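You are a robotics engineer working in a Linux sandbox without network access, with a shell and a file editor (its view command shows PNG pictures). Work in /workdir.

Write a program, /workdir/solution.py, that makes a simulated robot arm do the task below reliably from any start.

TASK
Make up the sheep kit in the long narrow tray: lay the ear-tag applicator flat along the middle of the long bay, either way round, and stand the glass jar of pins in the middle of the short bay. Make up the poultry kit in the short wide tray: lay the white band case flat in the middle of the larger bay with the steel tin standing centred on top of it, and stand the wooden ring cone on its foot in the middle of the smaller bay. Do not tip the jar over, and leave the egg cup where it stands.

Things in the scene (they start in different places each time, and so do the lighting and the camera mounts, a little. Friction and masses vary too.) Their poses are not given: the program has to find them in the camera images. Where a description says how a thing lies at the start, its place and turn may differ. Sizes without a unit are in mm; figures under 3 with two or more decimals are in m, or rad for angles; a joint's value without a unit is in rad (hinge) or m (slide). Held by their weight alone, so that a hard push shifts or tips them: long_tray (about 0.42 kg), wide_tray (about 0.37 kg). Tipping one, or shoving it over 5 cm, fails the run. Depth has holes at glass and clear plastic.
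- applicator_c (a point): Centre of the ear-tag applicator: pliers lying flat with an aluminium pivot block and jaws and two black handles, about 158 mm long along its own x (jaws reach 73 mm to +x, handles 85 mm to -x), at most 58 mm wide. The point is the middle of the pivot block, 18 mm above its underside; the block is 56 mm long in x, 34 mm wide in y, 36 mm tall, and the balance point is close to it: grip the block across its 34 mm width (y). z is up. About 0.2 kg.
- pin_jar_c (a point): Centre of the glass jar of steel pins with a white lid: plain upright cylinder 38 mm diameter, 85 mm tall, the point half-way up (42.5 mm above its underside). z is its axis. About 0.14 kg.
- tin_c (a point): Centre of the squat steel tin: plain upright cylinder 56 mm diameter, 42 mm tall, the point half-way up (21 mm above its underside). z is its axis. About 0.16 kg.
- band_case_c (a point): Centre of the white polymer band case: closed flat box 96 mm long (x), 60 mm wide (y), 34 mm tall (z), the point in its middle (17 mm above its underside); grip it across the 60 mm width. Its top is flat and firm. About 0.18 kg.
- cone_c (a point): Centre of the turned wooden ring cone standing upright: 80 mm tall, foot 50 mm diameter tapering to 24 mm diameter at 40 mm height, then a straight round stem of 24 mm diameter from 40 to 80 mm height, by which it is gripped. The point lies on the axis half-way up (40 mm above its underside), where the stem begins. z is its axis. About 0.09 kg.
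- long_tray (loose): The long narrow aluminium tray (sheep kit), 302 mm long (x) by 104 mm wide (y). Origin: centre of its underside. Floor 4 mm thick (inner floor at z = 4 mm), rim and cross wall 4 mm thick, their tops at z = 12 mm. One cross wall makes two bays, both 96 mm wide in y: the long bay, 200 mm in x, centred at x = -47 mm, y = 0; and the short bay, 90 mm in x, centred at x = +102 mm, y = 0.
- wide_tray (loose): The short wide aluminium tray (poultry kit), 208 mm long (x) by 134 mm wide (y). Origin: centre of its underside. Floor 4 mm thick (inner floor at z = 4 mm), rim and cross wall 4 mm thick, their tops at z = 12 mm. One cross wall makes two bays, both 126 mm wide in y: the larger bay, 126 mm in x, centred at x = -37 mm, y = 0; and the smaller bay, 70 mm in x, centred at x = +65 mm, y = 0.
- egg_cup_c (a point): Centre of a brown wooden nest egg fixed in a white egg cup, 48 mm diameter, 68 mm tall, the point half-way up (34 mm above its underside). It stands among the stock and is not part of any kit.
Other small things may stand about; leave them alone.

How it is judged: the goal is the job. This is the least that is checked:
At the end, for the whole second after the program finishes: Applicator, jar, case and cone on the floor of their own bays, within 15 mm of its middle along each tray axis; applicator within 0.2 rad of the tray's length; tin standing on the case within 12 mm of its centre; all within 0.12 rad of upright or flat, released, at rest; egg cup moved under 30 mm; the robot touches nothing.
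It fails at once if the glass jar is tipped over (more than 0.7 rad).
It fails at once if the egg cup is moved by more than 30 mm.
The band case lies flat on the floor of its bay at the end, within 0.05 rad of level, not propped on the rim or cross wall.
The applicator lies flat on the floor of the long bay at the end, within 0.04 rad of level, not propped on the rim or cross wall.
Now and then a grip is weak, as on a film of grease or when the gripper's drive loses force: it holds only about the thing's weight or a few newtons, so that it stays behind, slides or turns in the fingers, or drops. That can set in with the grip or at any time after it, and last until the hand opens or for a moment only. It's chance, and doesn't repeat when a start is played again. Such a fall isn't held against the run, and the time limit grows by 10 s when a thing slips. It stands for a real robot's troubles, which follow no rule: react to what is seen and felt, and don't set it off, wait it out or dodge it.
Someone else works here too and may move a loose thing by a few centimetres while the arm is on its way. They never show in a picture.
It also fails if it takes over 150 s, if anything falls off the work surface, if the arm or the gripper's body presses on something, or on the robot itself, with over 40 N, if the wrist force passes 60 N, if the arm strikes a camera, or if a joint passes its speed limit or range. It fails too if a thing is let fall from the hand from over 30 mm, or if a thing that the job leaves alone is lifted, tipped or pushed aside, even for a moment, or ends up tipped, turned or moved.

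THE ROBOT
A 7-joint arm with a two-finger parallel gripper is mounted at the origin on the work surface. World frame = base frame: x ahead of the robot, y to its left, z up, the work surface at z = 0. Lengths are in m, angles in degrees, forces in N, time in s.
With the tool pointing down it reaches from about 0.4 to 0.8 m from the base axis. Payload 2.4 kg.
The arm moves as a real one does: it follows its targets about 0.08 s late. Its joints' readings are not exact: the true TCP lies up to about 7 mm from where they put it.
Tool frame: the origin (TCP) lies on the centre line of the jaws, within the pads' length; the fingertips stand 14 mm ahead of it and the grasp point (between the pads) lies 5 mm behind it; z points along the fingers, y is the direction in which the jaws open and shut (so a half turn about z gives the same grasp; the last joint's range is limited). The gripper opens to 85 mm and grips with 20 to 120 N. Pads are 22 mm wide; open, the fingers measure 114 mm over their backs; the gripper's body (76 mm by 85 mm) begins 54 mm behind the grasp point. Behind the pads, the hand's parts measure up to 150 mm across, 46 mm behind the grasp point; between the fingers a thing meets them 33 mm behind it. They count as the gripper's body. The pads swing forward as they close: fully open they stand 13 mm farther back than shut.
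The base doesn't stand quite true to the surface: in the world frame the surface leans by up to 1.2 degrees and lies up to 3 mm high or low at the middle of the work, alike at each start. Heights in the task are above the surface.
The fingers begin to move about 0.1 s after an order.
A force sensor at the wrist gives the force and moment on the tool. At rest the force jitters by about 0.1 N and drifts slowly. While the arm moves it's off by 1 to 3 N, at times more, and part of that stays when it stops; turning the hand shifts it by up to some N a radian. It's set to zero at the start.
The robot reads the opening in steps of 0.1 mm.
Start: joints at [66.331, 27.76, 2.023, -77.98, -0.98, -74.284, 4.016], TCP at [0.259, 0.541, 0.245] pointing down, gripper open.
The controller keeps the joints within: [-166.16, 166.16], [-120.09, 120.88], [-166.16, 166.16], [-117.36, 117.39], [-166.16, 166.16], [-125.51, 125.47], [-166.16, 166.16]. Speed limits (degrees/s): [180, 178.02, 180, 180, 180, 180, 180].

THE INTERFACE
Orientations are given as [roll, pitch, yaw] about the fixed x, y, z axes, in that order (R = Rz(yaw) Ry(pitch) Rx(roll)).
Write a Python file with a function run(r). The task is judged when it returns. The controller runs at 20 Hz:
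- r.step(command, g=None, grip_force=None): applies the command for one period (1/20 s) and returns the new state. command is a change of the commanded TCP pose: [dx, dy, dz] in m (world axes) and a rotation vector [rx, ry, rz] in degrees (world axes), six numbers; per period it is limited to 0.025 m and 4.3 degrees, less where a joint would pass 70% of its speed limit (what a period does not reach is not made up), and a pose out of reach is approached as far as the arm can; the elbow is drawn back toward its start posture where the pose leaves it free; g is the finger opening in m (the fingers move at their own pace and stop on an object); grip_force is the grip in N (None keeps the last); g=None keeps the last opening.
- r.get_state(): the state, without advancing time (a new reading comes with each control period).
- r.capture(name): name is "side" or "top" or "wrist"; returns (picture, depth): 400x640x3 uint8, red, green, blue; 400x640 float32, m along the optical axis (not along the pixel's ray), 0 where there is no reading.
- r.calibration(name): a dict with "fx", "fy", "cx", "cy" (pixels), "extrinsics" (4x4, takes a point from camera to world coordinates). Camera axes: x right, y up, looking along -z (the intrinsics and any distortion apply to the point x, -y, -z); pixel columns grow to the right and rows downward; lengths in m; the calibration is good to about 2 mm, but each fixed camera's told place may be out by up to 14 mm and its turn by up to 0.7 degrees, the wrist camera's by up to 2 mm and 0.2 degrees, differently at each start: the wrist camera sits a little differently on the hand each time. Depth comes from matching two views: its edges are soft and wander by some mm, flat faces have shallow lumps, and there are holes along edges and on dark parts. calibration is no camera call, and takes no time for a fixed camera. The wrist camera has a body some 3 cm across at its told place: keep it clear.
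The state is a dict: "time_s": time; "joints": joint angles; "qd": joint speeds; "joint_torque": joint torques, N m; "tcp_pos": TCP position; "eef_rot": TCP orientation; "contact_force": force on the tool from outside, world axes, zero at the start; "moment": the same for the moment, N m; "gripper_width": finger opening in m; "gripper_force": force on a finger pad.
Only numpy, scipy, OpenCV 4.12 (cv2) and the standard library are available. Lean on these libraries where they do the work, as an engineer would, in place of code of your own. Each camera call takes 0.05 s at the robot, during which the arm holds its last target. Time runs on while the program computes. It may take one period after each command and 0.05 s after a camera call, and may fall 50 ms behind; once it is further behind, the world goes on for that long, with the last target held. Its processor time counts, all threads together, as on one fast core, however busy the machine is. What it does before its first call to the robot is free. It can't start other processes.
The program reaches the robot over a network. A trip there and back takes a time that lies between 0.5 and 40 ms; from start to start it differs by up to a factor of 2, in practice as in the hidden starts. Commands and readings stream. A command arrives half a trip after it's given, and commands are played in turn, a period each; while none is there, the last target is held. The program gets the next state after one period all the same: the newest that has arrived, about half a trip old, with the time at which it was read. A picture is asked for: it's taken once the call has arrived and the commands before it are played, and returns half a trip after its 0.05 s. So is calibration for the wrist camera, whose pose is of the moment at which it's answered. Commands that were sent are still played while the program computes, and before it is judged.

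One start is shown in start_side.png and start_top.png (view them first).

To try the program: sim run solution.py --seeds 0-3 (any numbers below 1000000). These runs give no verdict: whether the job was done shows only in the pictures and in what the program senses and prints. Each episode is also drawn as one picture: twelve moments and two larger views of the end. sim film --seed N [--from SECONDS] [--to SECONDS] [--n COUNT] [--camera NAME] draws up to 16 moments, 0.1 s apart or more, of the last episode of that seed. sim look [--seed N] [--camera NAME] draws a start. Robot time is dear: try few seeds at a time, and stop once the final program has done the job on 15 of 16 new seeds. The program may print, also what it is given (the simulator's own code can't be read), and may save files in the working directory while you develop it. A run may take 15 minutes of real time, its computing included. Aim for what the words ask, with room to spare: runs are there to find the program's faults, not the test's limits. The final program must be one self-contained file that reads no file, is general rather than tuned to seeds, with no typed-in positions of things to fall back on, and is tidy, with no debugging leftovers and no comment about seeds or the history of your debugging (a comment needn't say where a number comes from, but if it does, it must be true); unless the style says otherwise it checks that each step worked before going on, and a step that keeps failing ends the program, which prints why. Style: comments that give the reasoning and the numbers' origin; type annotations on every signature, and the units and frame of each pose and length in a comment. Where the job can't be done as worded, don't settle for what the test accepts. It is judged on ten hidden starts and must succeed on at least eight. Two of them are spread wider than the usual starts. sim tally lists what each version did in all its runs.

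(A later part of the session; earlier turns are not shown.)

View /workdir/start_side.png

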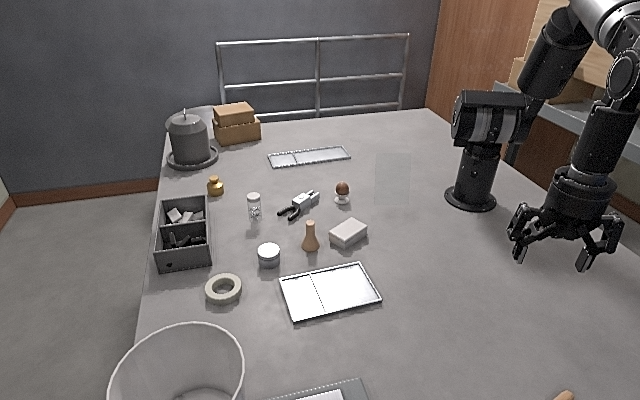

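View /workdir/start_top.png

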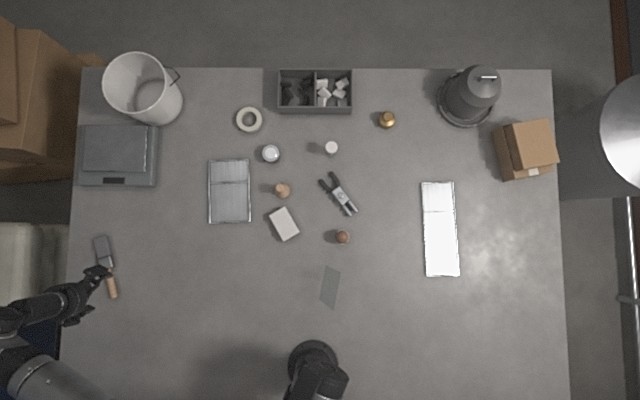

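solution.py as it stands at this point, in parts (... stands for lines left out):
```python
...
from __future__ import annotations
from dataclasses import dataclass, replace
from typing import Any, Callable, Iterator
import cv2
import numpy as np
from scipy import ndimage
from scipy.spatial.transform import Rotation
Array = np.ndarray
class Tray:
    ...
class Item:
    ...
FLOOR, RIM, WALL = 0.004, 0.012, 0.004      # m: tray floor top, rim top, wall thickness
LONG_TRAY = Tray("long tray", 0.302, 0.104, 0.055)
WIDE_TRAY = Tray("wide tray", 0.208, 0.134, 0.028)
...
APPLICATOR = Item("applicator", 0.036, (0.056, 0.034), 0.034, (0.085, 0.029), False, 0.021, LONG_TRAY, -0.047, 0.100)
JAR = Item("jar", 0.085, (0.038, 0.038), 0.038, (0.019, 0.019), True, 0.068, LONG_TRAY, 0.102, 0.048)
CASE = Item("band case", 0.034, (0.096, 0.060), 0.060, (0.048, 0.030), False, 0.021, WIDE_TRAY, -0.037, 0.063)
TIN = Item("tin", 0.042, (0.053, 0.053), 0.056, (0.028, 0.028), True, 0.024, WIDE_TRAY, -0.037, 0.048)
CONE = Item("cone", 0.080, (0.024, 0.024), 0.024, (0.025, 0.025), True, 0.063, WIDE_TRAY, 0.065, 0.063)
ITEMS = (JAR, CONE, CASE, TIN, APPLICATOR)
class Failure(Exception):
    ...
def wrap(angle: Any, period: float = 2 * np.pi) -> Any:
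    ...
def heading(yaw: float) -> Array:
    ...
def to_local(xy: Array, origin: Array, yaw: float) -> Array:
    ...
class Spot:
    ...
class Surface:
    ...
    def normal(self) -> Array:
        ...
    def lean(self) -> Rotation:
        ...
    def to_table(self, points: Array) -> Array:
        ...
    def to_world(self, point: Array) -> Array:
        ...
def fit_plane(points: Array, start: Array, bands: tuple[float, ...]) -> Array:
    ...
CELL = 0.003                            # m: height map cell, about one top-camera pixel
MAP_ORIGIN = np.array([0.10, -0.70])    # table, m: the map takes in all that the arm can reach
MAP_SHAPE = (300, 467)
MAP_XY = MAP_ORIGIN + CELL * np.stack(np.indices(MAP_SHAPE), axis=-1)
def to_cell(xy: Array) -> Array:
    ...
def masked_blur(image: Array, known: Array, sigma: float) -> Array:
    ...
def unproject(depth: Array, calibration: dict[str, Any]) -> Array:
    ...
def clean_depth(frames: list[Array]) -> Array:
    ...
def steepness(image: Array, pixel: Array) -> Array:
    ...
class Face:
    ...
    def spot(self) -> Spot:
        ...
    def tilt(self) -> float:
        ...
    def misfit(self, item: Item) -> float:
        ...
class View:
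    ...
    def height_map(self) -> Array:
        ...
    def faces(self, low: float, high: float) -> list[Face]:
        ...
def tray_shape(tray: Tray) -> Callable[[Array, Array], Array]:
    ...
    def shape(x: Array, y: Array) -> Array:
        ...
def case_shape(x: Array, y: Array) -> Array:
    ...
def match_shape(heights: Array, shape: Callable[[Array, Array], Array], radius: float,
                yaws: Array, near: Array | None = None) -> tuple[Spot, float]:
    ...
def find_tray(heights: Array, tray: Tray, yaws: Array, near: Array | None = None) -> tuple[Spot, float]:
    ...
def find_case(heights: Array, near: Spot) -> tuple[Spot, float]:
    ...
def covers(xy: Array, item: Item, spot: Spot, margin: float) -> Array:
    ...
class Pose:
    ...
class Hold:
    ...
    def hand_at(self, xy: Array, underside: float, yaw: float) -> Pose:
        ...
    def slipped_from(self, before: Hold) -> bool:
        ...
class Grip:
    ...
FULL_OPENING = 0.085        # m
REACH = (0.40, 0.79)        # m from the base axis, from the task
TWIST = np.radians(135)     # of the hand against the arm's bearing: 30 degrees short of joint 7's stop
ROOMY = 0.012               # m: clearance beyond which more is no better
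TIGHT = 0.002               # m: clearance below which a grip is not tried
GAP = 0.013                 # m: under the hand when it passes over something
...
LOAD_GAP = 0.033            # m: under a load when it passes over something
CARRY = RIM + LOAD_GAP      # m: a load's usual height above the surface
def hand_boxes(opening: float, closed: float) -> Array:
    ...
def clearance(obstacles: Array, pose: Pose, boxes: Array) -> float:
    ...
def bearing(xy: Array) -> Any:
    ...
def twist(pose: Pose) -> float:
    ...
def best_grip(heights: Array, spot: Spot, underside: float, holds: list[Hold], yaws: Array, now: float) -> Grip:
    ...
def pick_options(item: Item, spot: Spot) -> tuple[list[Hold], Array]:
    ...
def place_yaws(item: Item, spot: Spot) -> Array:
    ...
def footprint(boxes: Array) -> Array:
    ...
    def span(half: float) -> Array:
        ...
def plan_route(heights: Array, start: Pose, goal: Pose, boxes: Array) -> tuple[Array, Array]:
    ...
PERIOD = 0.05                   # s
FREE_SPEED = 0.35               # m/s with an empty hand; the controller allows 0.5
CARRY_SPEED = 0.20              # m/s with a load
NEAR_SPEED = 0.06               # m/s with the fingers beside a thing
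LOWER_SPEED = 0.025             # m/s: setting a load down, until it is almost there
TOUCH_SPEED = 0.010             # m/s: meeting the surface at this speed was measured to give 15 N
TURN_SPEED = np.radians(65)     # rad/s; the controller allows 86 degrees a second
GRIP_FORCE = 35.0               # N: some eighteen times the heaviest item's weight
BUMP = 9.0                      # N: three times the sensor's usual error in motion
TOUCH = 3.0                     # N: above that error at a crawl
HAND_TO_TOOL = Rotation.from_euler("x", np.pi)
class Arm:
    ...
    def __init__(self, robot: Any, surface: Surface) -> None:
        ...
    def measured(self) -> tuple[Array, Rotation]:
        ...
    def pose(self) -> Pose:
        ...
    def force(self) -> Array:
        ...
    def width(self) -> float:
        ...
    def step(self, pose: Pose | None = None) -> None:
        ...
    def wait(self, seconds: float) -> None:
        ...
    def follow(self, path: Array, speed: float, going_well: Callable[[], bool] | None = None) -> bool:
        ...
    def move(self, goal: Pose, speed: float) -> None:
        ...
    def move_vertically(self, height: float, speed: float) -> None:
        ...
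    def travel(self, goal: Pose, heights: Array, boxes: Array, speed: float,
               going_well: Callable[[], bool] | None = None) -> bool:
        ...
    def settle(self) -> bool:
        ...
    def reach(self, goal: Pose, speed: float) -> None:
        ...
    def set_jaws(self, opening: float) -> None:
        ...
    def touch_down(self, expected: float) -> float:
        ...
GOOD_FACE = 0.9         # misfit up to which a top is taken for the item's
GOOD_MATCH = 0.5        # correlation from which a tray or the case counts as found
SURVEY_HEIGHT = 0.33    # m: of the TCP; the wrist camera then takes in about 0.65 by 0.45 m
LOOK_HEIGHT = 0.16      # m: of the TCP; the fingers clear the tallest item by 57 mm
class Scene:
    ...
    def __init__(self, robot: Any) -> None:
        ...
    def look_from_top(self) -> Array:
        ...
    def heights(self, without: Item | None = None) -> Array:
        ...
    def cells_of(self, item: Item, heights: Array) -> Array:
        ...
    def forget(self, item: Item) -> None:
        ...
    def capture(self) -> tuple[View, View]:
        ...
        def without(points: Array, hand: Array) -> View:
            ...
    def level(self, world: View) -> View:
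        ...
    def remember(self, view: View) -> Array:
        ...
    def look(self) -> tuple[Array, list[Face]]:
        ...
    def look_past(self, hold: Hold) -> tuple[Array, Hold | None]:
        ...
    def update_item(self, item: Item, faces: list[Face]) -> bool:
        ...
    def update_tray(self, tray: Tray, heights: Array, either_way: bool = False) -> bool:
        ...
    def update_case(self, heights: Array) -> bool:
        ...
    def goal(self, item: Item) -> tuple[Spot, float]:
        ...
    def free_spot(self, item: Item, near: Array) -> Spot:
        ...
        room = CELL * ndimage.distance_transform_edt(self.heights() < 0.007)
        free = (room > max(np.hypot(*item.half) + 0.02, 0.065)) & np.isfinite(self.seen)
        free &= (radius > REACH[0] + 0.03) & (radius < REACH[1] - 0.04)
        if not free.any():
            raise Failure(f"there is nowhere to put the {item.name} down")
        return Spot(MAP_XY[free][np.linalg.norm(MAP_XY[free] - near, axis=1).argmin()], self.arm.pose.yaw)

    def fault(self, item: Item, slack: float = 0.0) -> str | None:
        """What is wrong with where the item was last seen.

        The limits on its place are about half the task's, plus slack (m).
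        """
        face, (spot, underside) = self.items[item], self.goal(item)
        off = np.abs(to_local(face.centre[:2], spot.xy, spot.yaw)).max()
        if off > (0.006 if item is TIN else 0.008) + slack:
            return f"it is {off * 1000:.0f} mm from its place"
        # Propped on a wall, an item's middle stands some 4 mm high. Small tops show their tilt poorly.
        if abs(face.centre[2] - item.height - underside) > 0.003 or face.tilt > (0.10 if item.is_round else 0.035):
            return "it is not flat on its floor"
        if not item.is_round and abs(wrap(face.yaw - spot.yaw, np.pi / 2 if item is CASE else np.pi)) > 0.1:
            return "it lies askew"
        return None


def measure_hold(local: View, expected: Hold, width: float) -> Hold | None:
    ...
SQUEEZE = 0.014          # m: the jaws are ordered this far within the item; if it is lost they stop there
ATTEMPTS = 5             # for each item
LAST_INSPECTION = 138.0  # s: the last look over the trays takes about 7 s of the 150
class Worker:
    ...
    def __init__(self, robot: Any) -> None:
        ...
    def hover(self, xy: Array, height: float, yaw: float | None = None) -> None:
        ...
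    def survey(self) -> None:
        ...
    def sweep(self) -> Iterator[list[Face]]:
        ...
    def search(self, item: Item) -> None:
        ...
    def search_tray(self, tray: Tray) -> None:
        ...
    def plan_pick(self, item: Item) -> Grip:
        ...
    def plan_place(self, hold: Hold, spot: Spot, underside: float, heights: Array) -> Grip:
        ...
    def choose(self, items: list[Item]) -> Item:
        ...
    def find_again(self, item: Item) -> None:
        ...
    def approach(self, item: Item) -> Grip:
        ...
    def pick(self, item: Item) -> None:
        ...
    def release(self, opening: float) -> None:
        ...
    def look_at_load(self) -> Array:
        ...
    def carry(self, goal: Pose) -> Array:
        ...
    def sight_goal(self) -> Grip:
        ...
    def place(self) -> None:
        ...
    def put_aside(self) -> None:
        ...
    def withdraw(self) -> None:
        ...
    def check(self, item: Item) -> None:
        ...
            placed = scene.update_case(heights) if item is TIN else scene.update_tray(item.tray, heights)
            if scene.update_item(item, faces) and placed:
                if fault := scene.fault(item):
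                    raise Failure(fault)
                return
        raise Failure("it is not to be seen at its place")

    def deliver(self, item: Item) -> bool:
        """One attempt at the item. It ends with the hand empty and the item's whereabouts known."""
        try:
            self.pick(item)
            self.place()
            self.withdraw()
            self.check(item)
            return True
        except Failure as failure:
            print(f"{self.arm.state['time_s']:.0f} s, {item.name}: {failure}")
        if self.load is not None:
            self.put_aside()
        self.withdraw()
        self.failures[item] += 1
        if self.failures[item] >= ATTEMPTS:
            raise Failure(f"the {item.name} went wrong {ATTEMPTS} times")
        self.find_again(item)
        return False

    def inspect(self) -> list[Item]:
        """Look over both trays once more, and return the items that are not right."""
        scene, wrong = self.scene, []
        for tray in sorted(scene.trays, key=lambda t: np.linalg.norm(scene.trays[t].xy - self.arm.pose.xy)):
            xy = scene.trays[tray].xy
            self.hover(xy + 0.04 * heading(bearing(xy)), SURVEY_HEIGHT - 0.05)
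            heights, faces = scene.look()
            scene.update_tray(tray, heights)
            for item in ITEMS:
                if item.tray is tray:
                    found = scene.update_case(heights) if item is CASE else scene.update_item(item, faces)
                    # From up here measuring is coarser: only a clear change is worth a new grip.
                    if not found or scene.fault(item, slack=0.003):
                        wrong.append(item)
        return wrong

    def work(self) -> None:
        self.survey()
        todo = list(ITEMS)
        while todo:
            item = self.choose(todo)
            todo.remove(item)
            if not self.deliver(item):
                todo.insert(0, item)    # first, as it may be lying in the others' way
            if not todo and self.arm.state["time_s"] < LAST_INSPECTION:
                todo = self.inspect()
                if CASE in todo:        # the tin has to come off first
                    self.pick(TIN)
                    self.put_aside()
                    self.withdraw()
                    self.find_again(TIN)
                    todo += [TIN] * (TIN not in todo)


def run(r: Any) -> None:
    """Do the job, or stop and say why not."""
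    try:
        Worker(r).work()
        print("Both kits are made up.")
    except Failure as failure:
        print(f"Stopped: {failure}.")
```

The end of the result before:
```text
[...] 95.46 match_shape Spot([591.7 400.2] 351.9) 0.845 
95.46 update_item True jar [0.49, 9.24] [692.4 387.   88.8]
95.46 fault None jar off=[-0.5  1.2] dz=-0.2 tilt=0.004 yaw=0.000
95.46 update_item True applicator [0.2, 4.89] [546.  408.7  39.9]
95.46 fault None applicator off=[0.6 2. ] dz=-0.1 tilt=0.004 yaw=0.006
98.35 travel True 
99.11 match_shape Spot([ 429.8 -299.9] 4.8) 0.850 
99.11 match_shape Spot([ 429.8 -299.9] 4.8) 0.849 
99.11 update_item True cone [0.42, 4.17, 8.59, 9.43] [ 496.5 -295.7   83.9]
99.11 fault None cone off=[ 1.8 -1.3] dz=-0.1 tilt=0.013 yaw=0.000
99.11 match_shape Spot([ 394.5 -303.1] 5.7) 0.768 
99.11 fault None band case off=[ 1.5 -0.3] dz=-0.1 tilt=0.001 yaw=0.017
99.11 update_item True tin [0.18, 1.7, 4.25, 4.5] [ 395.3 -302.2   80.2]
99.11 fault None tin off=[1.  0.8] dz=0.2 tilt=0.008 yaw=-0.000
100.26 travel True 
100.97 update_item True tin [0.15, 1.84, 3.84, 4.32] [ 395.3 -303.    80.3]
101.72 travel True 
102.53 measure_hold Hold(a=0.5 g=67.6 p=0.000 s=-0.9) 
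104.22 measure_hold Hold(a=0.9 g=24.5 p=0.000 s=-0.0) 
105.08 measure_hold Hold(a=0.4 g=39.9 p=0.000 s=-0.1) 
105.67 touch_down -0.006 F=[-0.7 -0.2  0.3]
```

```bash
cd /workdir; python3 - <<'E'
s=open('solution.py').read()
def rep(a,b):
    global s
    assert s.count(a)==1,(s.count(a),a); s=s.replace(a,b)
def between(a,b,new):
    global s
    i=s.index(a);j=s.index(b,i);s=s[:i]+new+s[j:]
between("    def deliver(","    def inspect(",'''    def attempt(self, item: Item, aside: bool = False) -> bool:
        """One try at taking the item to its place, or else out of the way.

        It ends with the hand empty and the item's whereabouts known. Returns whether it is in place.
        """
        try:
            self.pick(item)
            if not aside:
                self.place()
                self.withdraw()
                self.check(item)
                return True
        except Failure as failure:
            print(f"{self.arm.state['time_s']:.0f} s, {item.name}: {failure}")
            self.failures[item] += 1
        if self.load is not None:
            self.put_aside()
        self.withdraw()
        if self.failures[item] >= ATTEMPTS:
            raise Failure(f"the {item.name} went wrong {ATTEMPTS} times")
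        self.find_again(item)
        return False

''')
between("    def work(","def run(",'''    def work(self) -> None:
        """Do the whole job, or raise Failure."""
        self.survey()
        todo = list(ITEMS)
        while todo:
            item = self.choose(todo)
            covered = item is CASE and self.scene.items[TIN].centre[2] > TIN.height + CASE.height / 2
            item = TIN if covered else item
            todo = [other for other in todo if other is not item]
            if not self.attempt(item, aside=covered):
                todo.insert(0, item)    # first, as it may be lying in the others' way
            if not todo and self.arm.state["time_s"] < LAST_INSPECTION:
                todo = self.inspect()


''')
rep('''                    if not found or scene.fault(item, slack=0.003):
                        wrong.append(item)
''','''                    if not found or scene.fault(item, slack=0.003):
                        print(f"{self.arm.state['time_s']:.0f} s, {item.name}: no longer right")
                        self.failures[item] += 1
                        wrong.append(item)
''')
rep('''    def fault(self''','''    def offset(self, item: Item) -> float:
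        """How far (m) the item was last seen from its place, along the worse of the two axes."""
        spot, _ = self.goal(item)
        return float(np.abs(to_local(self.items[item].centre[:2], spot.xy, spot.yaw)).max())

    def fault(self''')
rep("        off = np.abs(to_local(face.centre[:2], spot.xy, spot.yaw)).max()\n","        off = self.offset(item)\n")
rep('''        Worker(r).work()
        print("Both kits are made up.")
''','''        worker = Worker(r)
        worker.work()
        offsets = ", ".join(f"{item.name} {worker.scene.offset(item) * 1000:.1f}" for item in ITEMS)
        print(f"Both kits are made up. Off centre, in mm: {offsets}.")
''')
open('solution.py','w').write(s)
E
awk 'length>120{print FILENAME": "FNR}' solution.py; sed -n '300,1200p' solution.py | head -c 29000
```

```bash
cd /workdir; sed -n '/^# -* the work/,$p' solution.py
```

```text
solution.py: 783
    # Of places that fit alike, as along a wall whose end is out of sight, the nearest wins.
    favour = 1.0 if near is None else 1 - np.linalg.norm(MAP_XY[low[0]:high[0], low[1]:high[1]] - near, axis=-1)

    best = None
    for yaw in yaws:
        turned = cv2.warpAffine(model, cv2.getRotationMatrix2D((half, half), np.degrees(yaw), 1), model.shape)
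        cross = cv2.matchTemplate(relief, turned, cv2.TM_CCORR)
        energy = cv2.matchTemplate(known, turned ** 2, cv2.TM_CCORR)
        score = favour * cross / np.sqrt(np.maximum(energy, 0.05 * (turned ** 2).sum()))
        if best is None or score.max() > best[0].max():
            best = score, yaw, turned
    score, yaw, turned = best
    i, j = np.unravel_index(score.argmax(), score.shape)
    window = np.s_[i:i + 2 * half + 1, j:j + 2 * half + 1]
    support = np.abs(turned) > 0.05 * turned.max()
    correlation = score[i, j] / max(float(np.linalg.norm(relief[window][support])), 1e-6)
    peak = np.pad(score, 1, mode="edge")[i:i + 3, j:j + 3]
    within_cell = np.array(ndimage.center_of_mass(peak - peak.min() + 1e-12)) - 1
    return Spot(MAP_ORIGIN + CELL * (low + [i, j] + within_cell), float(yaw)), float(correlation)


def find_tray(heights: Array, tray: Tray, yaws: Array, near: Array | None = None) -> tuple[Spot, float]:
    """match_shape for a tray, blind to whatever stands higher than its rim."""
    tall = ndimage.binary_dilation(heights > RIM + 0.004, iterations=2)
    return match_shape(np.where(tall, np.nan, heights), tray_shape(tray),
                       np.hypot(tray.length, tray.width) / 2, yaws, near)


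def find_case(heights: Array, near: Spot) -> tuple[Spot, float]:
    """match_shape for the band case, blind to a tin that stands on it."""
    tall = ndimage.binary_dilation(heights > CASE.height + 0.014, iterations=2)
    return match_shape(np.where(tall, np.nan, heights), case_shape, np.hypot(*CASE.half),
                       near.yaw + np.radians(np.arange(-20, 21, 2)), near.xy)


def covers(xy: Array, item: Item, spot: Spot, margin: float) -> Array:
    """Which table x, y (m) lie within margin (m) of the outline of the item at that spot."""
    local = to_local(xy, spot.xy, spot.yaw)
    if item.is_round:
        return np.linalg.norm(local, axis=-1) < item.half[0] + margin
    return (np.abs(local) < np.add(item.half, margin)).all(axis=-1)


# ---------------------------------------------------------------------------------- planning

@dataclass(frozen=True)
class Pose:
    """Of the hand, in the table frame: TCP x, y and height in m; yaw, then pitch about hand y, in rad."""
    xy: Array
    height: float
    yaw: float
    pitch: float = 0.0


@dataclass(frozen=True)
class Hold:
    """How an item sits between the fingers, with the hand pitched so that the item is level."""
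    item: Item
    ahead: float        # m: its axis ahead of the TCP, toward the camera
    grip_height: float  # m: the TCP above its underside
    pitch: float = 0.0  # rad: of the hand
    aside: float = 0.0  # m: its axis along hand y; nothing once the jaws have centred it

    def hand_at(self, xy: Array, underside: float, yaw: float) -> Pose:
        """The hand pose that has the item level at xy, underside (table, m), at this hand yaw (rad)."""
        return Pose(xy - self.ahead * heading(yaw), underside + self.grip_height, yaw, self.pitch)

    def slipped_from(self, before: Hold) -> bool:
        """Whether it has moved in the fingers by clearly more than the measuring noise."""
        slide = np.hypot(self.ahead - before.ahead, self.grip_height - before.grip_height)
        return bool(slide > 0.004 or abs(self.pitch - before.pitch) > 0.10)


@dataclass(frozen=True)
class Grip:
    """A way to take or leave an item."""
    hold: Hold
    pose: Pose
    opening: float      # m: on the way in or out
    clearance: float    # m: between the hand and the nearest other thing


FULL_OPENING = 0.085        # m
REACH = (0.40, 0.79)        # m from the base axis, from the task
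TWIST = np.radians(135)     # of the hand against the arm's bearing: 30 degrees short of joint 7's stop
ROOMY = 0.012               # m: clearance beyond which more is no better
TIGHT = 0.002               # m: clearance below which a grip is not tried
GAP = 0.013                 # m: under the hand when it passes over something
# A load can slide down about 30 mm and still be in the fingers. It is carried so that it would even
# then not be dragged into a rim, but no higher, and round other things, so that a fall does no harm.
LOAD_GAP = 0.033            # m: under a load when it passes over something
CARRY = RIM + LOAD_GAP      # m: a load's usual height above the surface


def hand_boxes(opening: float, closed: float) -> Array:
    """The hand as it works between two openings (m): rows of centre x, half x, half y, underside (hand, m).

    Fingers, body and camera are sized from the task, the links from wrist depth pictures of them.
    """
    tips = 0.014 - 0.013 * (closed / FULL_OPENING) ** 3
    return np.array([[0.0, 0.011, opening / 2 + 0.0145, -tips],
                     [0.0, 0.014, opening / 2 + 0.026, 0.024],
                     [0.0, 0.019, max(opening / 2 + 0.033, 0.052), 0.034],
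                     [0.0, 0.038, 0.043, 0.059],
                     [0.060, 0.030, 0.030, 0.100]])


def clearance(obstacles: Array, pose: Pose, boxes: Array) -> float:
    """Sideways gap (m, up to 30 mm) to the obstacle points (table, m) as the hand comes down to the pose."""
    local = to_local(obstacles[:, :2], pose.xy, pose.yaw)
    gap = 0.03
    for x, half_x, half_y, underside in boxes:
        level = local[obstacles[:, 2] > pose.height + underside - 0.003]
        outside = np.maximum(np.abs(level - [x, 0.0]) - [half_x, half_y], 0.0)
        gap = np.hypot(*outside.T).min(initial=gap)
    return float(gap)


def bearing(xy: Array) -> Any:
    """Direction (rad) of table x, y (m) from the robot's base."""
    return np.arctan2(xy[..., 1], xy[..., 0])


def twist(pose: Pose) -> float:
    """The hand's yaw against the arm's bearing (rad), which is about joint 7's angle."""
    return float(wrap(pose.yaw - bearing(pose.xy)))


def best_grip(heights: Array, spot: Spot, underside: float, holds: list[Hold], yaws: Array, now: float) -> Grip:
    """Of these holds and hand yaws (rad) for an item at spot and underside (table, m), the roomiest.

    Among roomy ones it prefers a central hold, a wide opening and little turning from the twist now (rad).
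    """
    item = holds[0].item
    near = (heights > 0.006) & (np.abs(MAP_XY - spot.xy) < 0.15).all(axis=-1)
    obstacles = np.column_stack([MAP_XY[near], heights[near]])
    best, best_score = None, -np.inf
    for hold in holds:
        for play in (0.012, 0.006):     # m: between each pad and the item
            opening = min(item.width + 2 * play, FULL_OPENING)
            boxes = hand_boxes(opening, item.width)
            for yaw in yaws:
                pose = hold.hand_at(spot.xy, underside, yaw)
                if abs(twist(pose)) > TWIST and len(yaws) > 1:
                    continue
                gap = clearance(obstacles, pose, boxes)
                score = (min(gap, ROOMY) + 0.1 * gap + 0.4 * play - 0.12 * abs(hold.ahead)
                         - 0.3 * abs(hold.grip_height - item.grip_height)
                         - 0.0012 * abs(twist(pose) - now) - 0.0008 * abs(twist(pose)))
                if score > best_score:
                    best, best_score = Grip(hold, pose, opening, gap), score
    return best


def pick_options(item: Item, spot: Spot) -> tuple[list[Hold], Array]:
    """The holds and hand yaws (rad) with which the item at that spot can be taken."""
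    if item.is_round:
        aheads, yaws = [0.0], bearing(spot.xy) + np.radians(np.arange(-130, 131, 10))
    else:
        # The pads may sit anywhere along the case, or along the applicator's block.
        reach = item.face[0] / 2 - 0.016
        aheads, yaws = np.linspace(-reach, reach, 9), spot.yaw + np.array([0.0, np.pi])
    # A higher grip lifts the fingertips over a rim, or the links over a neighbour.
    return [Hold(item, ahead, item.grip_height + up) for ahead in aheads for up in (0.0, 0.006, 0.011)], yaws


def place_yaws(item: Item, spot: Spot) -> Array:
    """The hand yaws (rad) at which the item may be left at that spot. The case's bay is square."""
    step = 10 if item.is_round else 90 if item is CASE else 180
    return spot.yaw + np.radians(np.arange(0, 360, step))


def footprint(boxes: Array) -> Array:
    """Points (hand, m) at most 12 mm apart over the undersides of the boxes."""
    def span(half: float) -> Array:
        return np.linspace(-half, half, int(np.ceil(half / 0.006)) + 1)
    return np.array([(x + dx, dy, z) for x, half_x, half_y, z in boxes for dx in span(half_x) for dy in span(half_y)])


def plan_route(heights: Array, start: Pose, goal: Pose, boxes: Array) -> tuple[Array, Array]:
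    """A curve from start to goal that goes round things where it can, rather than over them.

    Returns its points as rows of table x, y (m) and yaw (rad), and the least TCP height (m) at each.
    """
    length = float(np.linalg.norm(goal.xy - start.xy))
    u = np.linspace(0, 1, int(length / 0.015 + abs(twist(goal) - twist(start)) / 0.15) + 8)[:, None]
    bends = np.array([np.zeros(2)] + [size * min(length / 0.2, 1.0) * heading(angle)
                                      for size in (0.10, 0.22) for angle in np.radians(np.arange(0, 360, 60))])
    line = start.xy + u * (goal.xy - start.xy)
    curves = (line + 3 * u * (1 - u) ** 2 * bends[:, None, None] + 3 * u ** 2 * (1 - u) * bends[:, None])
    curves = curves.reshape(-1, len(u), 2)
    yaws = bearing(curves) + twist(start) + u[:, 0] * (twist(goal) - twist(start))

    # Near the ends the map is fresh and the hand slow, so it may pass closer than in between.
    margins = np.array([0.009, 0.018, 0.030])
    discs = [cv2.getStructuringElement(cv2.MORPH_ELLIPSE, (2 * round(m / CELL) + 1,) * 2) for m in margins]
    swollen = np.array([cv2.dilate(heights, disc) for disc in discs])
    to_end = np.minimum(np.linalg.norm(curves - start.xy, axis=-1), np.linalg.norm(curves - goal.xy, axis=-1))
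    level = np.digitize(to_end, [0.04, 0.09])
    body = footprint(boxes).astype(np.float32)
    swept = ((curves @ [1, 1j]).astype(np.complex64)[..., None] - np.complex64(MAP_ORIGIN @ [1, 1j])
             + np.exp(1j * yaws).astype(np.complex64)[..., None] * (body[:, 0] + 1j * body[:, 1])) / CELL
    rows = np.clip((swept.real + 0.5).astype(np.int32), 0, MAP_SHAPE[0] - 1)
    cols = np.clip((swept.imag + 0.5).astype(np.int32), 0, MAP_SHAPE[1] - 1)
    needed = (swollen[level[..., None], rows, cols] - body[:, 2]).max(axis=-1) + GAP

    wanted = start.height + u[:, 0] * (goal.height - start.height)
    climb = np.maximum(needed - wanted, 0.0)
    steps = np.linalg.norm(np.diff(curves, axis=1), axis=-1)
    radius = np.linalg.norm(curves, axis=-1)
    ends = radius[0, [0, -1]]
    strays = np.maximum(min(REACH[0] + 0.04, ends.min()) - radius, radius - max(REACH[1] - 0.03, ends.max()))
    # A wider berth is worth a small detour, as a thing may have been moved since it was seen.
    berth = CELL * ndimage.distance_transform_edt(heights < goal.height + body[:, 2].min() + 0.01)
    crowding = np.clip(1 - berth[tuple(np.moveaxis(to_cell(curves), -1, 0))] / 0.13, 0.0, 1.0)
    # The cost is in metres of detour: 25 mm of climb doubles a stretch, and leaving the reach is ruled out.
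    cost = ((steps * (1 + 40 * climb + 2 * crowding)[:, 1:]).sum(axis=1) + 4 * climb.max(axis=1)
            + 100 * np.maximum(strays, 0.0).max(axis=1))
    best = int(cost.argmin())
    return np.column_stack([curves[best], yaws[best]]), wanted + climb[best]


# ---------------------------------------------------------------------------------- moving

PERIOD = 0.05                   # s
FREE_SPEED = 0.35               # m/s with an empty hand; the controller allows 0.5
CARRY_SPEED = 0.20              # m/s with a load
NEAR_SPEED = 0.06               # m/s with the fingers beside a thing
LOWER_SPEED = 0.025             # m/s: setting a load down, until it is almost there
TOUCH_SPEED = 0.010             # m/s: meeting the surface at this speed was measured to give 15 N
TURN_SPEED = np.radians(65)     # rad/s; the controller allows 86 degrees a second
GRIP_FORCE = 35.0               # N: some eighteen times the heaviest item's weight
BUMP = 9.0                      # N: three times the sensor's usual error in motion
TOUCH = 3.0                     # N: above that error at a crawl
HAND_TO_TOOL = Rotation.from_euler("x", np.pi)


class Arm:
    """Smooth, guarded motion between poses in the table frame."""

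    def __init__(self, robot: Any, surface: Surface) -> None:
        self.robot = robot
        self.surface = surface
        self.state = robot.get_state()
        self.position, self.rotation = self.measured()      # the commanded hand pose (world, m)
        self.opening = FULL_OPENING                         # m, commanded

    def measured(self) -> tuple[Array, Rotation]:
        """The hand's position (world, m) and orientation, as the joints read."""
        tool = Rotation.from_euler("xyz", self.state["eef_rot"], degrees=True)
        return np.array(self.state["tcp_pos"]), tool * HAND_TO_TOOL

    @property
    def pose(self) -> Pose:
        """The commanded pose."""
        x, y, height = self.surface.to_table(self.position)
        yaw, pitch, _ = (self.surface.lean.inv() * self.rotation).as_euler("ZYX")
        return Pose(np.array([x, y]), height, yaw, pitch)

    @property
    def force(self) -> Array:
        """On the tool (world, N)."""
        return np.array(self.state["contact_force"])

    @property
    def width(self) -> float:
        """Measured opening (m)."""
        return float(self.state["gripper_width"])

    def step(self, pose: Pose | None = None) -> None:
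        """Command this pose, or the last one, for one period."""
        position, rotation = self.position, self.rotation
        if pose is not None:
            position = self.surface.to_world(np.append(pose.xy, pose.height))
            rotation = self.surface.lean * Rotation.from_euler("ZY", [pose.yaw, pose.pitch])
        change = np.append(position - self.position, (rotation * self.rotation.inv()).as_rotvec(degrees=True))
        self.position, self.rotation = position, rotation
        self.state = self.robot.step(change, self.opening, GRIP_FORCE)

    def wait(self, seconds: float) -> None:
        for _ in range(round(seconds / PERIOD)):
            self.step()

    def follow(self, path: Array, speed: float, going_well: Callable[[], bool] | None = None) -> bool:
        """Run along rows of x, y, height (table, m), yaw and pitch (rad) at up to speed (m/s).

        Brakes and returns False when going_well says no. On a bump it backs off and raises Failure.
        """
        moves = np.diff(path, axis=0)
        spans = np.maximum(np.linalg.norm(moves[:, :3], axis=1) / speed, np.hypot(*moves[:, 3:].T) / TURN_SPEED)
        times = np.append(0.0, np.cumsum(spans + 1e-6))
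        # Averaging the clock over a window ramps the speed without leaving the path.
        window = np.hanning(int(np.clip(speed * 40, 6, 12)))
        ticks = np.linspace(0, times[-1], int(np.ceil(times[-1] / PERIOD)) + 1)
        clock = np.convolve(np.pad(ticks, len(window) - 2, mode="edge"), window / window.sum(), "valid")[1:]
        rows = np.column_stack([np.interp(clock, times, column) for column in path.T])
        # A light blur takes the jolt out of the corners; it cuts them by a few mm.
        rows = ndimage.gaussian_filter1d(np.pad(rows, ((1, 2), (0, 0)), mode="edge"), 0.9, axis=0,
                                         mode="nearest", radius=2)
        poses = [Pose(row[:2], *row[2:]) for row in rows]
        quiet = self.force
        for index, pose in enumerate(poses):
            self.step(pose)
            # A force that was there at the start and goes away is no bump.
            if np.linalg.norm(self.force - quiet) > BUMP and np.linalg.norm(self.force) > np.linalg.norm(quiet):
                for earlier in poses[max(index - 6, 0):index][::-2]:
                    self.step(earlier)
                self.wait(0.3)
                raise Failure("the hand ran into something")
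            if going_well is not None and not going_well():
                self.wait(0.3)
                return False
        return True

    def move(self, goal: Pose, speed: float) -> None:
        """Go straight to the pose at up to speed (m/s)."""
        start = self.pose
        yaw = start.yaw + bearing(goal.xy) + twist(goal) - bearing(start.xy) - twist(start)
        self.follow(np.array([[*start.xy, start.height, start.yaw, start.pitch],
                              [*goal.xy, goal.height, yaw, goal.pitch]]), speed)

    def move_vertically(self, height: float, speed: float) -> None:
        """Go to this TCP height (table, m) at up to speed (m/s)."""
        self.move(replace(self.pose, height=height), speed)

    def travel(self, goal: Pose, heights: Array, boxes: Array, speed: float,
               going_well: Callable[[], bool] | None = None) -> bool:
        """Go to the pose with the boxes (hand, m) clear of the height map (m); returns as follow does."""
        start = self.pose
        route, least = plan_route(heights, start, goal, boxes)
        along = np.append(0.0, np.cumsum(np.linalg.norm(np.diff(route * [1, 1, 0.1], axis=0), axis=1)))
        # Ramps at 45 degrees up to each high place and down from it, rounded off from above.
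        height = (least - np.abs(along[:, None] - along)).max(axis=1)
        rounded = ndimage.gaussian_filter1d(ndimage.grey_closing(height, 9, mode="nearest"), 2.0, mode="nearest")
        height = np.maximum(height, rounded)
        path = np.column_stack([route[:, :2], height, route[:, 2], np.linspace(start.pitch, goal.pitch, len(route))])
        path = np.vstack([path[0], path, path[-1]])
        path[0, 2], path[-1, 2] = start.height, goal.height
        return self.follow(path, speed, going_well)

    def settle(self) -> bool:
        """Let the arm catch up. Returns whether it got there; if not, go on from where it is."""
        for count in range(12):
            self.step()
            position, rotation = self.measured()
            arrived = (np.linalg.norm(position - self.position) < 0.004
                       and (rotation * self.rotation.inv()).magnitude() < 0.02)
            if arrived and count >= 2 and np.abs(self.state["qd"]).max() < 1.5:     # degrees/s
                return True
        if not arrived:
            self.position, self.rotation = position, rotation
        return bool(arrived)

    def reach(self, goal: Pose, speed: float) -> None:
        """Move to the pose at up to speed (m/s) and make sure of it: near its limits the arm may fall short."""
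        for _ in range(3):
            self.move(goal, speed)
            if self.settle():
                return
        raise Failure("the arm does not reach there")

    def set_jaws(self, opening: float) -> None:
        """Order this opening (m) and wait until the fingers have stopped."""
        self.opening = opening
        self.wait(0.15)
        for _ in range(25):
            before = self.width
            self.step()
            if abs(self.width - before) < 0.0003:
                break

    def touch_down(self, expected: float) -> float:
        """Go down until something bears the hand, which is expected at this TCP height (table, m).

        Crawls from 4 mm above that and gives up 6 mm below. Returns how far above (m) it stopped.
        """
        quiet, pose = self.force[2], self.pose
        while pose.height > expected - 0.006:
            speed = LOWER_SPEED if pose.height > expected + 0.004 else TOUCH_SPEED
            pose = replace(pose, height=pose.height - speed * PERIOD)
            self.step(pose)
            if self.force[2] - quiet > TOUCH:
                self.wait(0.1)      # real contact lasts; the sensor's flutter does not
                if self.force[2] - quiet > TOUCH:
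                    break
        return pose.height - expected


# ---------------------------------------------------------------------------------- the scene

GOOD_FACE = 0.9         # misfit up to which a top is taken for the item's
GOOD_MATCH = 0.5        # correlation from which a tray or the case counts as found
SURVEY_HEIGHT = 0.33    # m: of the TCP; the wrist camera then takes in about 0.65 by 0.45 m
LOOK_HEIGHT = 0.16      # m: of the TCP; the fingers clear the tallest item by 57 mm


class Scene:
    """What is known about the work surface, kept up to date from the cameras."""

    def __init__(self, robot: Any) -> None:
        self.robot = robot
        self.items: dict[Item, Face] = {}
        self.trays: dict[Tray, Spot] = {}
        self.seen = np.full(MAP_SHAPE, np.nan, np.float32)      # m: heights from the wrist camera
        self.panes = np.zeros(MAP_SHAPE, np.float32)            # m: heights of what gives no depth
        self.arm = Arm(robot, Surface(np.zeros(3)))
        self.overview = self.look_from_top()                    # m: heights from the top camera

    def look_from_top(self) -> Array:
        """Find the surface and the trays. Returns a cautious height map (m) of everything else."""
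        calibration = self.robot.calibration("top")
        depth = clean_depth([self.robot.capture("top")[1] for _ in range(3)])
        world, pixel = unproject(depth, calibration), depth / calibration["fx"]
        known = (depth > 0) & (steepness(depth, pixel) < 4)
        within_reach = known & (np.linalg.norm(world[..., :2], axis=-1) < REACH[1]) & (world[..., 0] > 0.2)
        self.arm.surface = Surface(fit_plane(world[within_reach][::7], np.zeros(3), (0.04, 0.015, 0.006, 0.003)))
        points = self.arm.surface.to_table(world)

        # The arm itself is in the picture: it is what stands high along the line from base to hand.
        hand = self.arm.pose.xy
        local = to_local(points[..., :2], np.zeros(2), bearing(hand))
        own = (points[..., 2] > 0.1) & (np.abs(local[..., 1]) < 0.13) & (local[..., 0] < np.linalg.norm(hand) + 0.13)
        heights = View(points, known & ~own & (points[..., 2] > -0.008), pixel, own).height_map()
        for tray in (LONG_TRAY, WIDE_TRAY):
            reachable = np.where(np.linalg.norm(MAP_XY, axis=-1) < REACH[1] + 0.1, heights, np.nan)
            self.trays[tray], _ = find_tray(reachable, tray, np.radians(np.arange(0, 180, 4)))

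        # Clear plastic gives no depth. A hole too big to be the jar's is taken for a tall pane.
        holes = ndimage.binary_opening(depth == 0, np.ones((5, 5)))
        labels, _ = ndimage.label(holes)
        pane = holes & (np.bincount(labels.ravel())[labels] > 250)
        camera = np.asarray(calibration["extrinsics"])[:3, 3]
        rays = unproject(np.ones_like(depth), calibration)[pane] - camera
        self.panes[tuple(to_cell(camera[:2] - rays[:, :2] * camera[2] / rays[:, 2:]).T)] = 0.2
        # This camera's told pose is off by a centimetre or two, so all that it shows is swollen.
        disc = cv2.getStructuringElement(cv2.MORPH_ELLIPSE, (11, 11))
        self.panes = cv2.dilate(self.panes, disc)
        return cv2.dilate(np.nan_to_num(heights), disc)

    def heights(self, without: Item | None = None) -> Array:
        """The obstacle height map (m), leaving out one item if asked."""
        # The narrow strips that things hide behind themselves count as bare surface.
        surveyed = cv2.morphologyEx(np.isfinite(self.seen).astype(np.uint8), cv2.MORPH_CLOSE, np.ones((11, 11)))
        heights = np.where(surveyed > 0, np.nan_to_num(self.seen), self.overview)
        if without is not None:
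            heights[self.cells_of(without, heights)] = 0.0
        return np.maximum(heights, self.panes)

    def cells_of(self, item: Item, heights: Array) -> Array:
        """The cells of a height map (m) that the item accounts for, soft edges included."""
        face = self.items[item]
        return covers(MAP_XY, item, face.spot, 0.007) & ~(heights > face.centre[2] + 0.010)

    def forget(self, item: Item) -> None:
        """Take the item out of the map, as it may no longer be there."""
        self.seen[self.cells_of(item, self.seen)] = 0.0

    def capture(self) -> tuple[View, View]:
        """A wrist picture in the world frame and in the hand frame, with the hand itself masked."""
        depth = clean_depth([self.robot.capture("wrist")[1]])
        calibration = self.robot.calibration("wrist")
        self.arm.state = self.robot.get_state()
        world, pixel = unproject(depth, calibration), depth / calibration["fx"]
        position, rotation = self.arm.measured()
        local = (world - position.astype(np.float32)) @ rotation.as_matrix().astype(np.float32)
        x, y, z = np.moveaxis(local, -1, 0)
        # Depth is smeared along the line of sight at each edge: such pixels show nothing real.
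        sound = (depth > 0) & (steepness(depth, pixel) < 4)
        jaws = (np.abs(x) < 0.026) & (np.abs(y) < 0.09) & (z > -0.018)
        palm = (np.abs(x) < 0.05) & (np.abs(y) < 0.09) & (z > 0.034)

        def without(points: Array, hand: Array) -> View:
            hidden = cv2.dilate((hand & (depth > 0)).astype(np.uint8), np.ones((11, 11))) > 0
            return View(points, sound & ~hidden, pixel, hidden)

        # Only the view in the hand frame keeps what is between the fingers.
        return without(world, jaws | palm), without(local, jaws & (np.abs(y) > self.arm.width / 2 - 0.002) | palm)

    def level(self, world: View) -> View:
        """Fit the surface to a wrist picture, and return that picture in the table frame."""
        surface = self.arm.surface
        points = world.points[::4, ::4][world.known[::4, ::4]].astype(float)
        for tray, spot in self.trays.items():
            inside = (np.abs(to_local(points[:, :2], spot.xy, spot.yaw)) < [tray.length / 2, tray.width / 2]).all(axis=1)
            points[inside, 2] -= FLOOR
        above = surface.to_table(points)[:, 2]
        ground = np.abs(above) < 0.025
        if ground.sum() > 200:
            abc = surface.abc + [0.0, 0.0, np.median(above[ground])]
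            # From low down too little of the surface shows to tell its lean.
            if self.arm.pose.height > 0.12:
                abc = fit_plane(points, abc, (0.006, 0.003, 0.0015))
            self.arm.surface = Surface(abc)
        return replace(world, points=self.arm.surface.to_table(world.points))

    def remember(self, view: View) -> Array:
        """Put a view (table frame) into the map, and return its own height map (m)."""
        heights = view.height_map()
        self.seen = np.where(np.isfinite(heights), heights, self.seen)
        return heights

    def look(self) -> tuple[Array, list[Face]]:
        """Look with the empty hand: the height map (m) and the whole tops in this one picture."""
        self.arm.settle()
        view = self.level(self.capture()[0])
        return self.remember(view), [face for face in view.faces(0.029, 0.105) if face.whole]

    def look_past(self, hold: Hold) -> tuple[Array, Hold | None]:
        """Look with a load: the height map (m) of what is round it, and how it now sits, if it does."""
        self.arm.settle()
        world, local = self.capture()
        now = measure_hold(local, hold, self.arm.width)
        x, y, z = np.moveaxis(local.points, -1, 0)
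        item, known = hold.item, now or hold
        load = ((np.abs(x - known.ahead) < item.half[0] + 0.012) & (np.abs(y) < item.half[1] + 0.008)
                & (z > -known.grip_height - 0.003 - abs(known.pitch) * item.half[0]) & (world.pixel > 0))
        load = cv2.dilate(load.astype(np.uint8), np.ones((15, 15))) > 0
        return self.remember(self.level(replace(world, known=world.known & ~load))), now

    def update_item(self, item: Item, faces: list[Face]) -> bool:
        """Take the top most like the item's for it, if there is one."""
        face = min(faces, key=lambda f: f.misfit(item), default=None)
        if face is None or face.misfit(item) > GOOD_FACE:
            return False
        self.items[item] = face
        return True

    def update_tray(self, tray: Tray, heights: Array, either_way: bool = False) -> bool:
        """Find the tray in a height map (m) near where it was, if asked also turned end for end."""
        spot = self.trays[tray]
        yaws = spot.yaw + np.radians(np.arange(-18, 19, 3))
        spot, _ = find_tray(heights, tray, np.append(yaws, yaws + np.pi) if either_way else yaws, spot.xy)
        spot, correlation = find_tray(heights, tray, spot.yaw + np.radians(np.arange(-2, 2.1, 1)), spot.xy)
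        if correlation >= GOOD_MATCH:
            self.trays[tray] = spot
        return correlation >= GOOD_MATCH

    def update_case(self, heights: Array) -> bool:
        ""
```

```text
# ---------------------------------------------------------------------------------- the work

SQUEEZE = 0.014          # m: the jaws are ordered this far within the item; if it is lost they stop there
ATTEMPTS = 5             # for each item
LAST_INSPECTION = 138.0  # s: the last look over the trays takes about 7 s of the 150


class Worker:
    """Finds, moves and checks the items."""

    def __init__(self, robot: Any) -> None:
        self.scene = Scene(robot)
        self.arm = self.scene.arm
        self.failures = dict.fromkeys(ITEMS, 0)
        self.load: Hold | None = None       # what is in the hand, as last seen

    def hover(self, xy: Array, height: float, yaw: float | None = None) -> None:
        """Take the open hand over xy at this height (table, m), or as near as it reaches easily."""
        radius = np.linalg.norm(xy)
        xy = xy * np.clip(radius, REACH[0], np.sqrt(REACH[1] ** 2 - height ** 2)) / radius
        self.arm.opening = FULL_OPENING
        self.arm.travel(Pose(xy, height, bearing(xy) if yaw is None else yaw), self.scene.heights(),
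                        hand_boxes(FULL_OPENING, 0.0), FREE_SPEED)

    def survey(self) -> None:
        """Look over one tray, the ground between and the other tray."""
        scene = self.scene
        first, last = sorted(scene.trays, key=lambda tray: -bearing(scene.trays[tray].xy))
        # The hand stands 50 mm beyond what it looks at, which puts that clear of the fingers.
        bearings = np.linspace(bearing(scene.trays[first].xy), bearing(scene.trays[last].xy), 4)
        radii = [np.linalg.norm(scene.trays[first].xy) + 0.05, 0.64, 0.64, np.linalg.norm(scene.trays[last].xy) + 0.05]
        faces, missed = [], []
        for tray, angle, radius in zip((first, None, None, last), bearings, radii):
            self.hover(radius * heading(angle), SURVEY_HEIGHT)
            heights, in_view = scene.look()
            faces += in_view
            if tray is not None and not scene.update_tray(tray, heights, either_way=True):
                missed.append(tray)
        for tray in missed:
            self.search_tray(tray)
        for item in ITEMS:
            if not scene.update_item(item, faces):
                self.search(item)

    def sweep(self) -> Iterator[list[Face]]:
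        """Look all over the reach, nearest first, and yield the tops in each picture."""
        stations = [radius * heading(angle) for radius in (0.55, 0.71) for angle in np.radians(np.arange(-50, 51, 20))]
        while stations:
            nearest = int(np.linalg.norm(np.array(stations) - self.arm.pose.xy, axis=1).argmin())
            self.hover(stations.pop(nearest), SURVEY_HEIGHT)
            yield self.scene.look()[1]

    def search(self, item: Item) -> None:
        """Sweep until the item shows."""
        if not any(self.scene.update_item(item, faces) for faces in self.sweep()):
            raise Failure(f"no upright {item.name} is to be seen")

    def search_tray(self, tray: Tray) -> None:
        """Map the whole reach with the wrist camera, and find the tray in that."""
        for _ in self.sweep():
            pass
        scene = self.scene
        scene.trays[tray], _ = find_tray(scene.seen, tray, np.radians(np.arange(0, 180, 4)))
        if not scene.update_tray(tray, scene.seen, either_way=True):
            raise Failure(f"the {tray.name} is not to be seen")

    def plan_pick(self, item: Item) -> Grip:
        face = self.scene.items[item]
        return best_grip(self.scene.heights(without=item), face.spot, face.centre[2] - item.height,
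                         *pick_options(item, face.spot), twist(self.arm.pose))

    def plan_place(self, hold: Hold, spot: Spot, underside: float, heights: Array) -> Grip:
        """The best way to leave a load at spot and underside (table, m), given the height map (m)."""
        return best_grip(heights, spot, underside, [hold], place_yaws(hold.item, spot), twist(self.arm.pose))

    def choose(self, items: list[Item]) -> Item:
        """The first item with room for the hand at both ends, or else the one with most."""
        room = {}
        for item in items:
            if item is TIN and CASE in items:
                continue
            pick = self.plan_pick(item)
            place = self.plan_place(pick.hold, *self.scene.goal(item), self.scene.heights(without=item))
            room[item] = min(pick.clearance, 2 * place.clearance)
            if room[item] >= ROOMY - CELL:
                return item
        return max(room, key=room.get)

    def find_again(self, item: Item) -> None:
        """Look for the item from where the hand is, then from higher up, then everywhere."""
        scene = self.scene
        scene.forget(item)
        if scene.update_item(item, scene.look()[1]):
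            return
        self.hover(self.arm.pose.xy, SURVEY_HEIGHT - 0.05)
        if not scene.update_item(item, scene.look()[1]):
            self.search(item)

    def approach(self, item: Item) -> Grip:
        """Bring the open fingers down round the item."""
        arm, scene = self.arm, self.scene
        grip = self.plan_pick(item)
        self.hover(scene.items[item].centre[:2], LOOK_HEIGHT, grip.pose.yaw)
        self.find_again(item)
        grip = self.plan_pick(item)
        if grip.clearance < TIGHT:
            raise Failure("there is no room for the fingers")
        arm.opening = grip.opening
        arm.travel(replace(grip.pose, height=LOOK_HEIGHT - 0.03), scene.heights(), hand_boxes(FULL_OPENING, 0.0),
                   FREE_SPEED)

        # A last look with the fingertips just above its top, in case it was moved in the meantime.
        top = scene.items[item].centre[2]
        arm.reach(replace(grip.pose, height=top + 0.026), CARRY_SPEED)
        below = measure_hold(scene.capture()[1], replace(grip.hold, grip_height=item.height + 0.026), arm.width)
        if below is None or abs(below.ahead - grip.hold.ahead) > 0.007 or abs(below.aside) > 0.005:
            raise Failure("it was moved as the hand came down")
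        arm.reach(grip.pose, NEAR_SPEED)
        return grip

    def pick(self, item: Item) -> None:
        """Grip the item, lift it a little and see that it has come along."""
        arm, scene = self.arm, self.scene
        grip = self.approach(item)
        arm.set_jaws(item.width - SQUEEZE)
        hold = measure_hold(scene.capture()[1], grip.hold, arm.width)
        if hold is None or abs(arm.width - item.width) > 0.005:
            arm.set_jaws(grip.opening)
            raise Failure("the fingers did not close on it")
        self.load = hold
        scene.forget(item)
        underside = arm.pose.height - hold.grip_height
        arm.move_vertically(arm.pose.height + 0.015, NEAR_SPEED)
        self.look_at_load()
        if self.load.slipped_from(hold):
            arm.touch_down(underside + self.load.grip_height)
            self.release(grip.opening)
            raise Failure("it slipped as it was lifted")

    def release(self, opening: float) -> None:
        """Open the fingers (m)."""
        self.arm.set_jaws(opening)
        self.load = None

    def look_at_load(self) -> Array:
        """Measure how the load sits now. Returns the height map (m) of what is round it."""
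        item = self.load.item
        heights, now = self.scene.look_past(self.load)
        if self.arm.width < item.width - SQUEEZE / 2:
            # The fingers stay as they are on the way up, so that they do not sweep into what has fallen.
            self.load = None
            raise Failure("it slipped out of the fingers")
        if now is None:
            raise Failure("it has turned in the fingers")
        self.load = now
        return heights

    def carry(self, goal: Pose) -> Array:
        """Take the load to the hand pose, and return the height map (m) seen there.

        The wrist force is too noisy in motion to show a load of 1 N going. The pad force and the
        opening are steady in a sound grip, so a change in either stops the arm.
        """
        arm, hold = self.arm, self.load
        width, pad_force = arm.width, arm.state["gripper_force"]
        load_box = [hold.ahead, *hold.item.half, GAP - LOAD_GAP - hold.grip_height]
        boxes = np.vstack([hand_boxes(width, width), load_box])
        arrived = arm.travel(goal, self.scene.heights(), boxes, CARRY_SPEED,
                             lambda: abs(arm.width - width) < 0.001 and arm.state["gripper_force"] > 0.6 * pad_force)
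        heights = self.look_at_load()
        if not arrived:
            raise Failure("the grip gave way")
        return heights

    def sight_goal(self) -> Grip:
        """Carry the load to just above its place, following that if it has been moved."""
        scene, item = self.scene, self.load.item
        for rise in (0.0, 0.0, 0.05, 0.10):     # m: higher for a wider view when it will not be found
            spot, underside = scene.goal(item)
            grip = self.plan_place(self.load, spot, underside, scene.heights())
            # From carrying height the camera sees 95 mm ahead of the TCP. Without the far wall and
            # some 20 mm beyond it in the picture, it could not tell where along the bay it is.
            forward = max(item.bay_half + self.load.ahead + 0.022 - 0.095, 0.0) * heading(grip.pose.yaw)
            heights = self.carry(replace(grip.pose, xy=grip.pose.xy + forward,
                                         height=grip.pose.height + CARRY - FLOOR + rise))
            found = scene.update_case(heights) if item is TIN else scene.update_tray(item.tray, heights)
            if found and np.linalg.norm(scene.goal(item)[0].xy - spot.xy) < 0.010:
                return grip
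        raise Failure("its place is not to be seen")

    def place(self) -> None:
        """Set the load down where it belongs, and let go."""
        arm, item = self.arm, self.load.item
        grip = self.sight_goal()
        spot, underside = self.scene.goal(item)
        yaws = place_yaws(item, spot)
        yaws = yaws[[np.abs(wrap(yaws - grip.pose.yaw)).argmin()]]
        grip = best_grip(self.scene.heights(), spot, underside, [self.load], yaws, twist(grip.pose))
        if grip.clearance < TIGHT:
            raise Failure("there is no room for the fingers at its place")
        arm.reach(replace(grip.pose, height=grip.pose.height + RIM + GAP), NEAR_SPEED)
        if arm.touch_down(underside + self.load.grip_height) > 0.004:
            # It touched early: either it has slid down in the fingers, or it is on top of something.
            self.look_at_load()
            if arm.pose.height - self.load.grip_height > underside + 0.004:
                arm.move_vertically(arm.pose.height + GAP, NEAR_SPEED)
                raise Failure("something is in the way at its place")
        self.release(grip.opening)

    def put_aside(self) -> None:
        """Set the load down on the nearest bare surface, so that it can be gripped afresh."""
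        arm, item = self.arm, self.load.item
        # A load that has slid down to a floor is left there: dragging it on would tip it.
        if arm.pose.height - self.load.grip_height > FLOOR + 0.003:
            spot = self.scene.free_spot(item, arm.pose.xy + self.load.ahead * heading(arm.pose.yaw))
            try:
                self.carry(self.load.hand_at(spot.xy, CARRY, spot.yaw))
            except Failure:
                if self.load is None:
                    return
            arm.touch_down(self.load.grip_height)
        self.release(min(item.width + 0.016, FULL_OPENING))

    def withdraw(self) -> None:
        """Rise straight up to where the hand clears the stock, and open it."""
        if self.arm.pose.height < LOOK_HEIGHT:
            self.arm.move_vertically(LOOK_HEIGHT, CARRY_SPEED)
        self.arm.set_jaws(FULL_OPENING)

    def check(self, item: Item) -> None:
        """See the item and its place in one picture, and raise Failure if it is not right."""
        scene = self.scene
        for height in (None, SURVEY_HEIGHT - 0.08):
            if height is not None:
                self.hover(scene.goal(item)[0].xy, height)
            heights, faces = scene.look()
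            placed = scene.update_case(heights) if item is TIN else scene.update_tray(item.tray, heights)
            if scene.update_item(item, faces) and placed:
                if fault := scene.fault(item):
                    raise Failure(fault)
                return
        raise Failure("it is not to be seen at its place")

    def attempt(self, item: Item, aside: bool = False) -> bool:
        """One try at taking the item to its place, or else out of the way.

        It ends with the hand empty and the item's whereabouts known. Returns whether it is in place.
        """
        try:
            self.pick(item)
            if not aside:
                self.place()
                self.withdraw()
                self.check(item)
                return True
        except Failure as failure:
            print(f"{self.arm.state['time_s']:.0f} s, {item.name}: {failure}")
            self.failures[item] += 1
        if self.load is not None:
            self.put_aside()
        self.withdraw()
        if self.failures[item] >= ATTEMPTS:
            raise Failure(f"the {item.name} went wrong {ATTEMPTS} times")
        self.find_again(item)
        return False

    def inspect(self) -> list[Item]:
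        """Look over both trays once more, and return the items that are not right."""
        scene, wrong = self.scene, []
        for tray in sorted(scene.trays, key=lambda t: np.linalg.norm(scene.trays[t].xy - self.arm.pose.xy)):
            xy = scene.trays[tray].xy
            self.hover(xy + 0.04 * heading(bearing(xy)), SURVEY_HEIGHT - 0.05)
            heights, faces = scene.look()
            scene.update_tray(tray, heights)
            for item in ITEMS:
                if item.tray is tray:
                    found = scene.update_case(heights) if item is CASE else scene.update_item(item, faces)
                    # From up here measuring is coarser: only a clear change is worth a new grip.
                    if not found or scene.fault(item, slack=0.003):
                        print(f"{self.arm.state['time_s']:.0f} s, {item.name}: no longer right")
                        self.failures[item] += 1
                        wrong.append(item)
        return wrong

    def work(self) -> None:
        """Do the whole job, or raise Failure."""
        self.survey()
        todo = list(ITEMS)
        while todo:
            item = self.choose(todo)
            covered = item is CASE and self.scene.items[TIN].centre[2] > TIN.height + CASE.height / 2
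            item = TIN if covered else item
            todo = [other for other in todo if other is not item]
            if not self.attempt(item, aside=covered):
                todo.insert(0, item)    # first, as it may be lying in the others' way
            if not todo and self.arm.state["time_s"] < LAST_INSPECTION:
                todo = self.inspect()


def run(r: Any) -> None:
    """Do the job, or stop and say why not."""
    try:
        worker = Worker(r)
        worker.work()
        offsets = ", ".join(f"{item.name} {worker.scene.offset(item) * 1000:.1f}" for item in ITEMS)
        print(f"Both kits are made up. Off centre, in mm: {offsets}.")
    except Failure as failure:
        print(f"Stopped: {failure}.")
```

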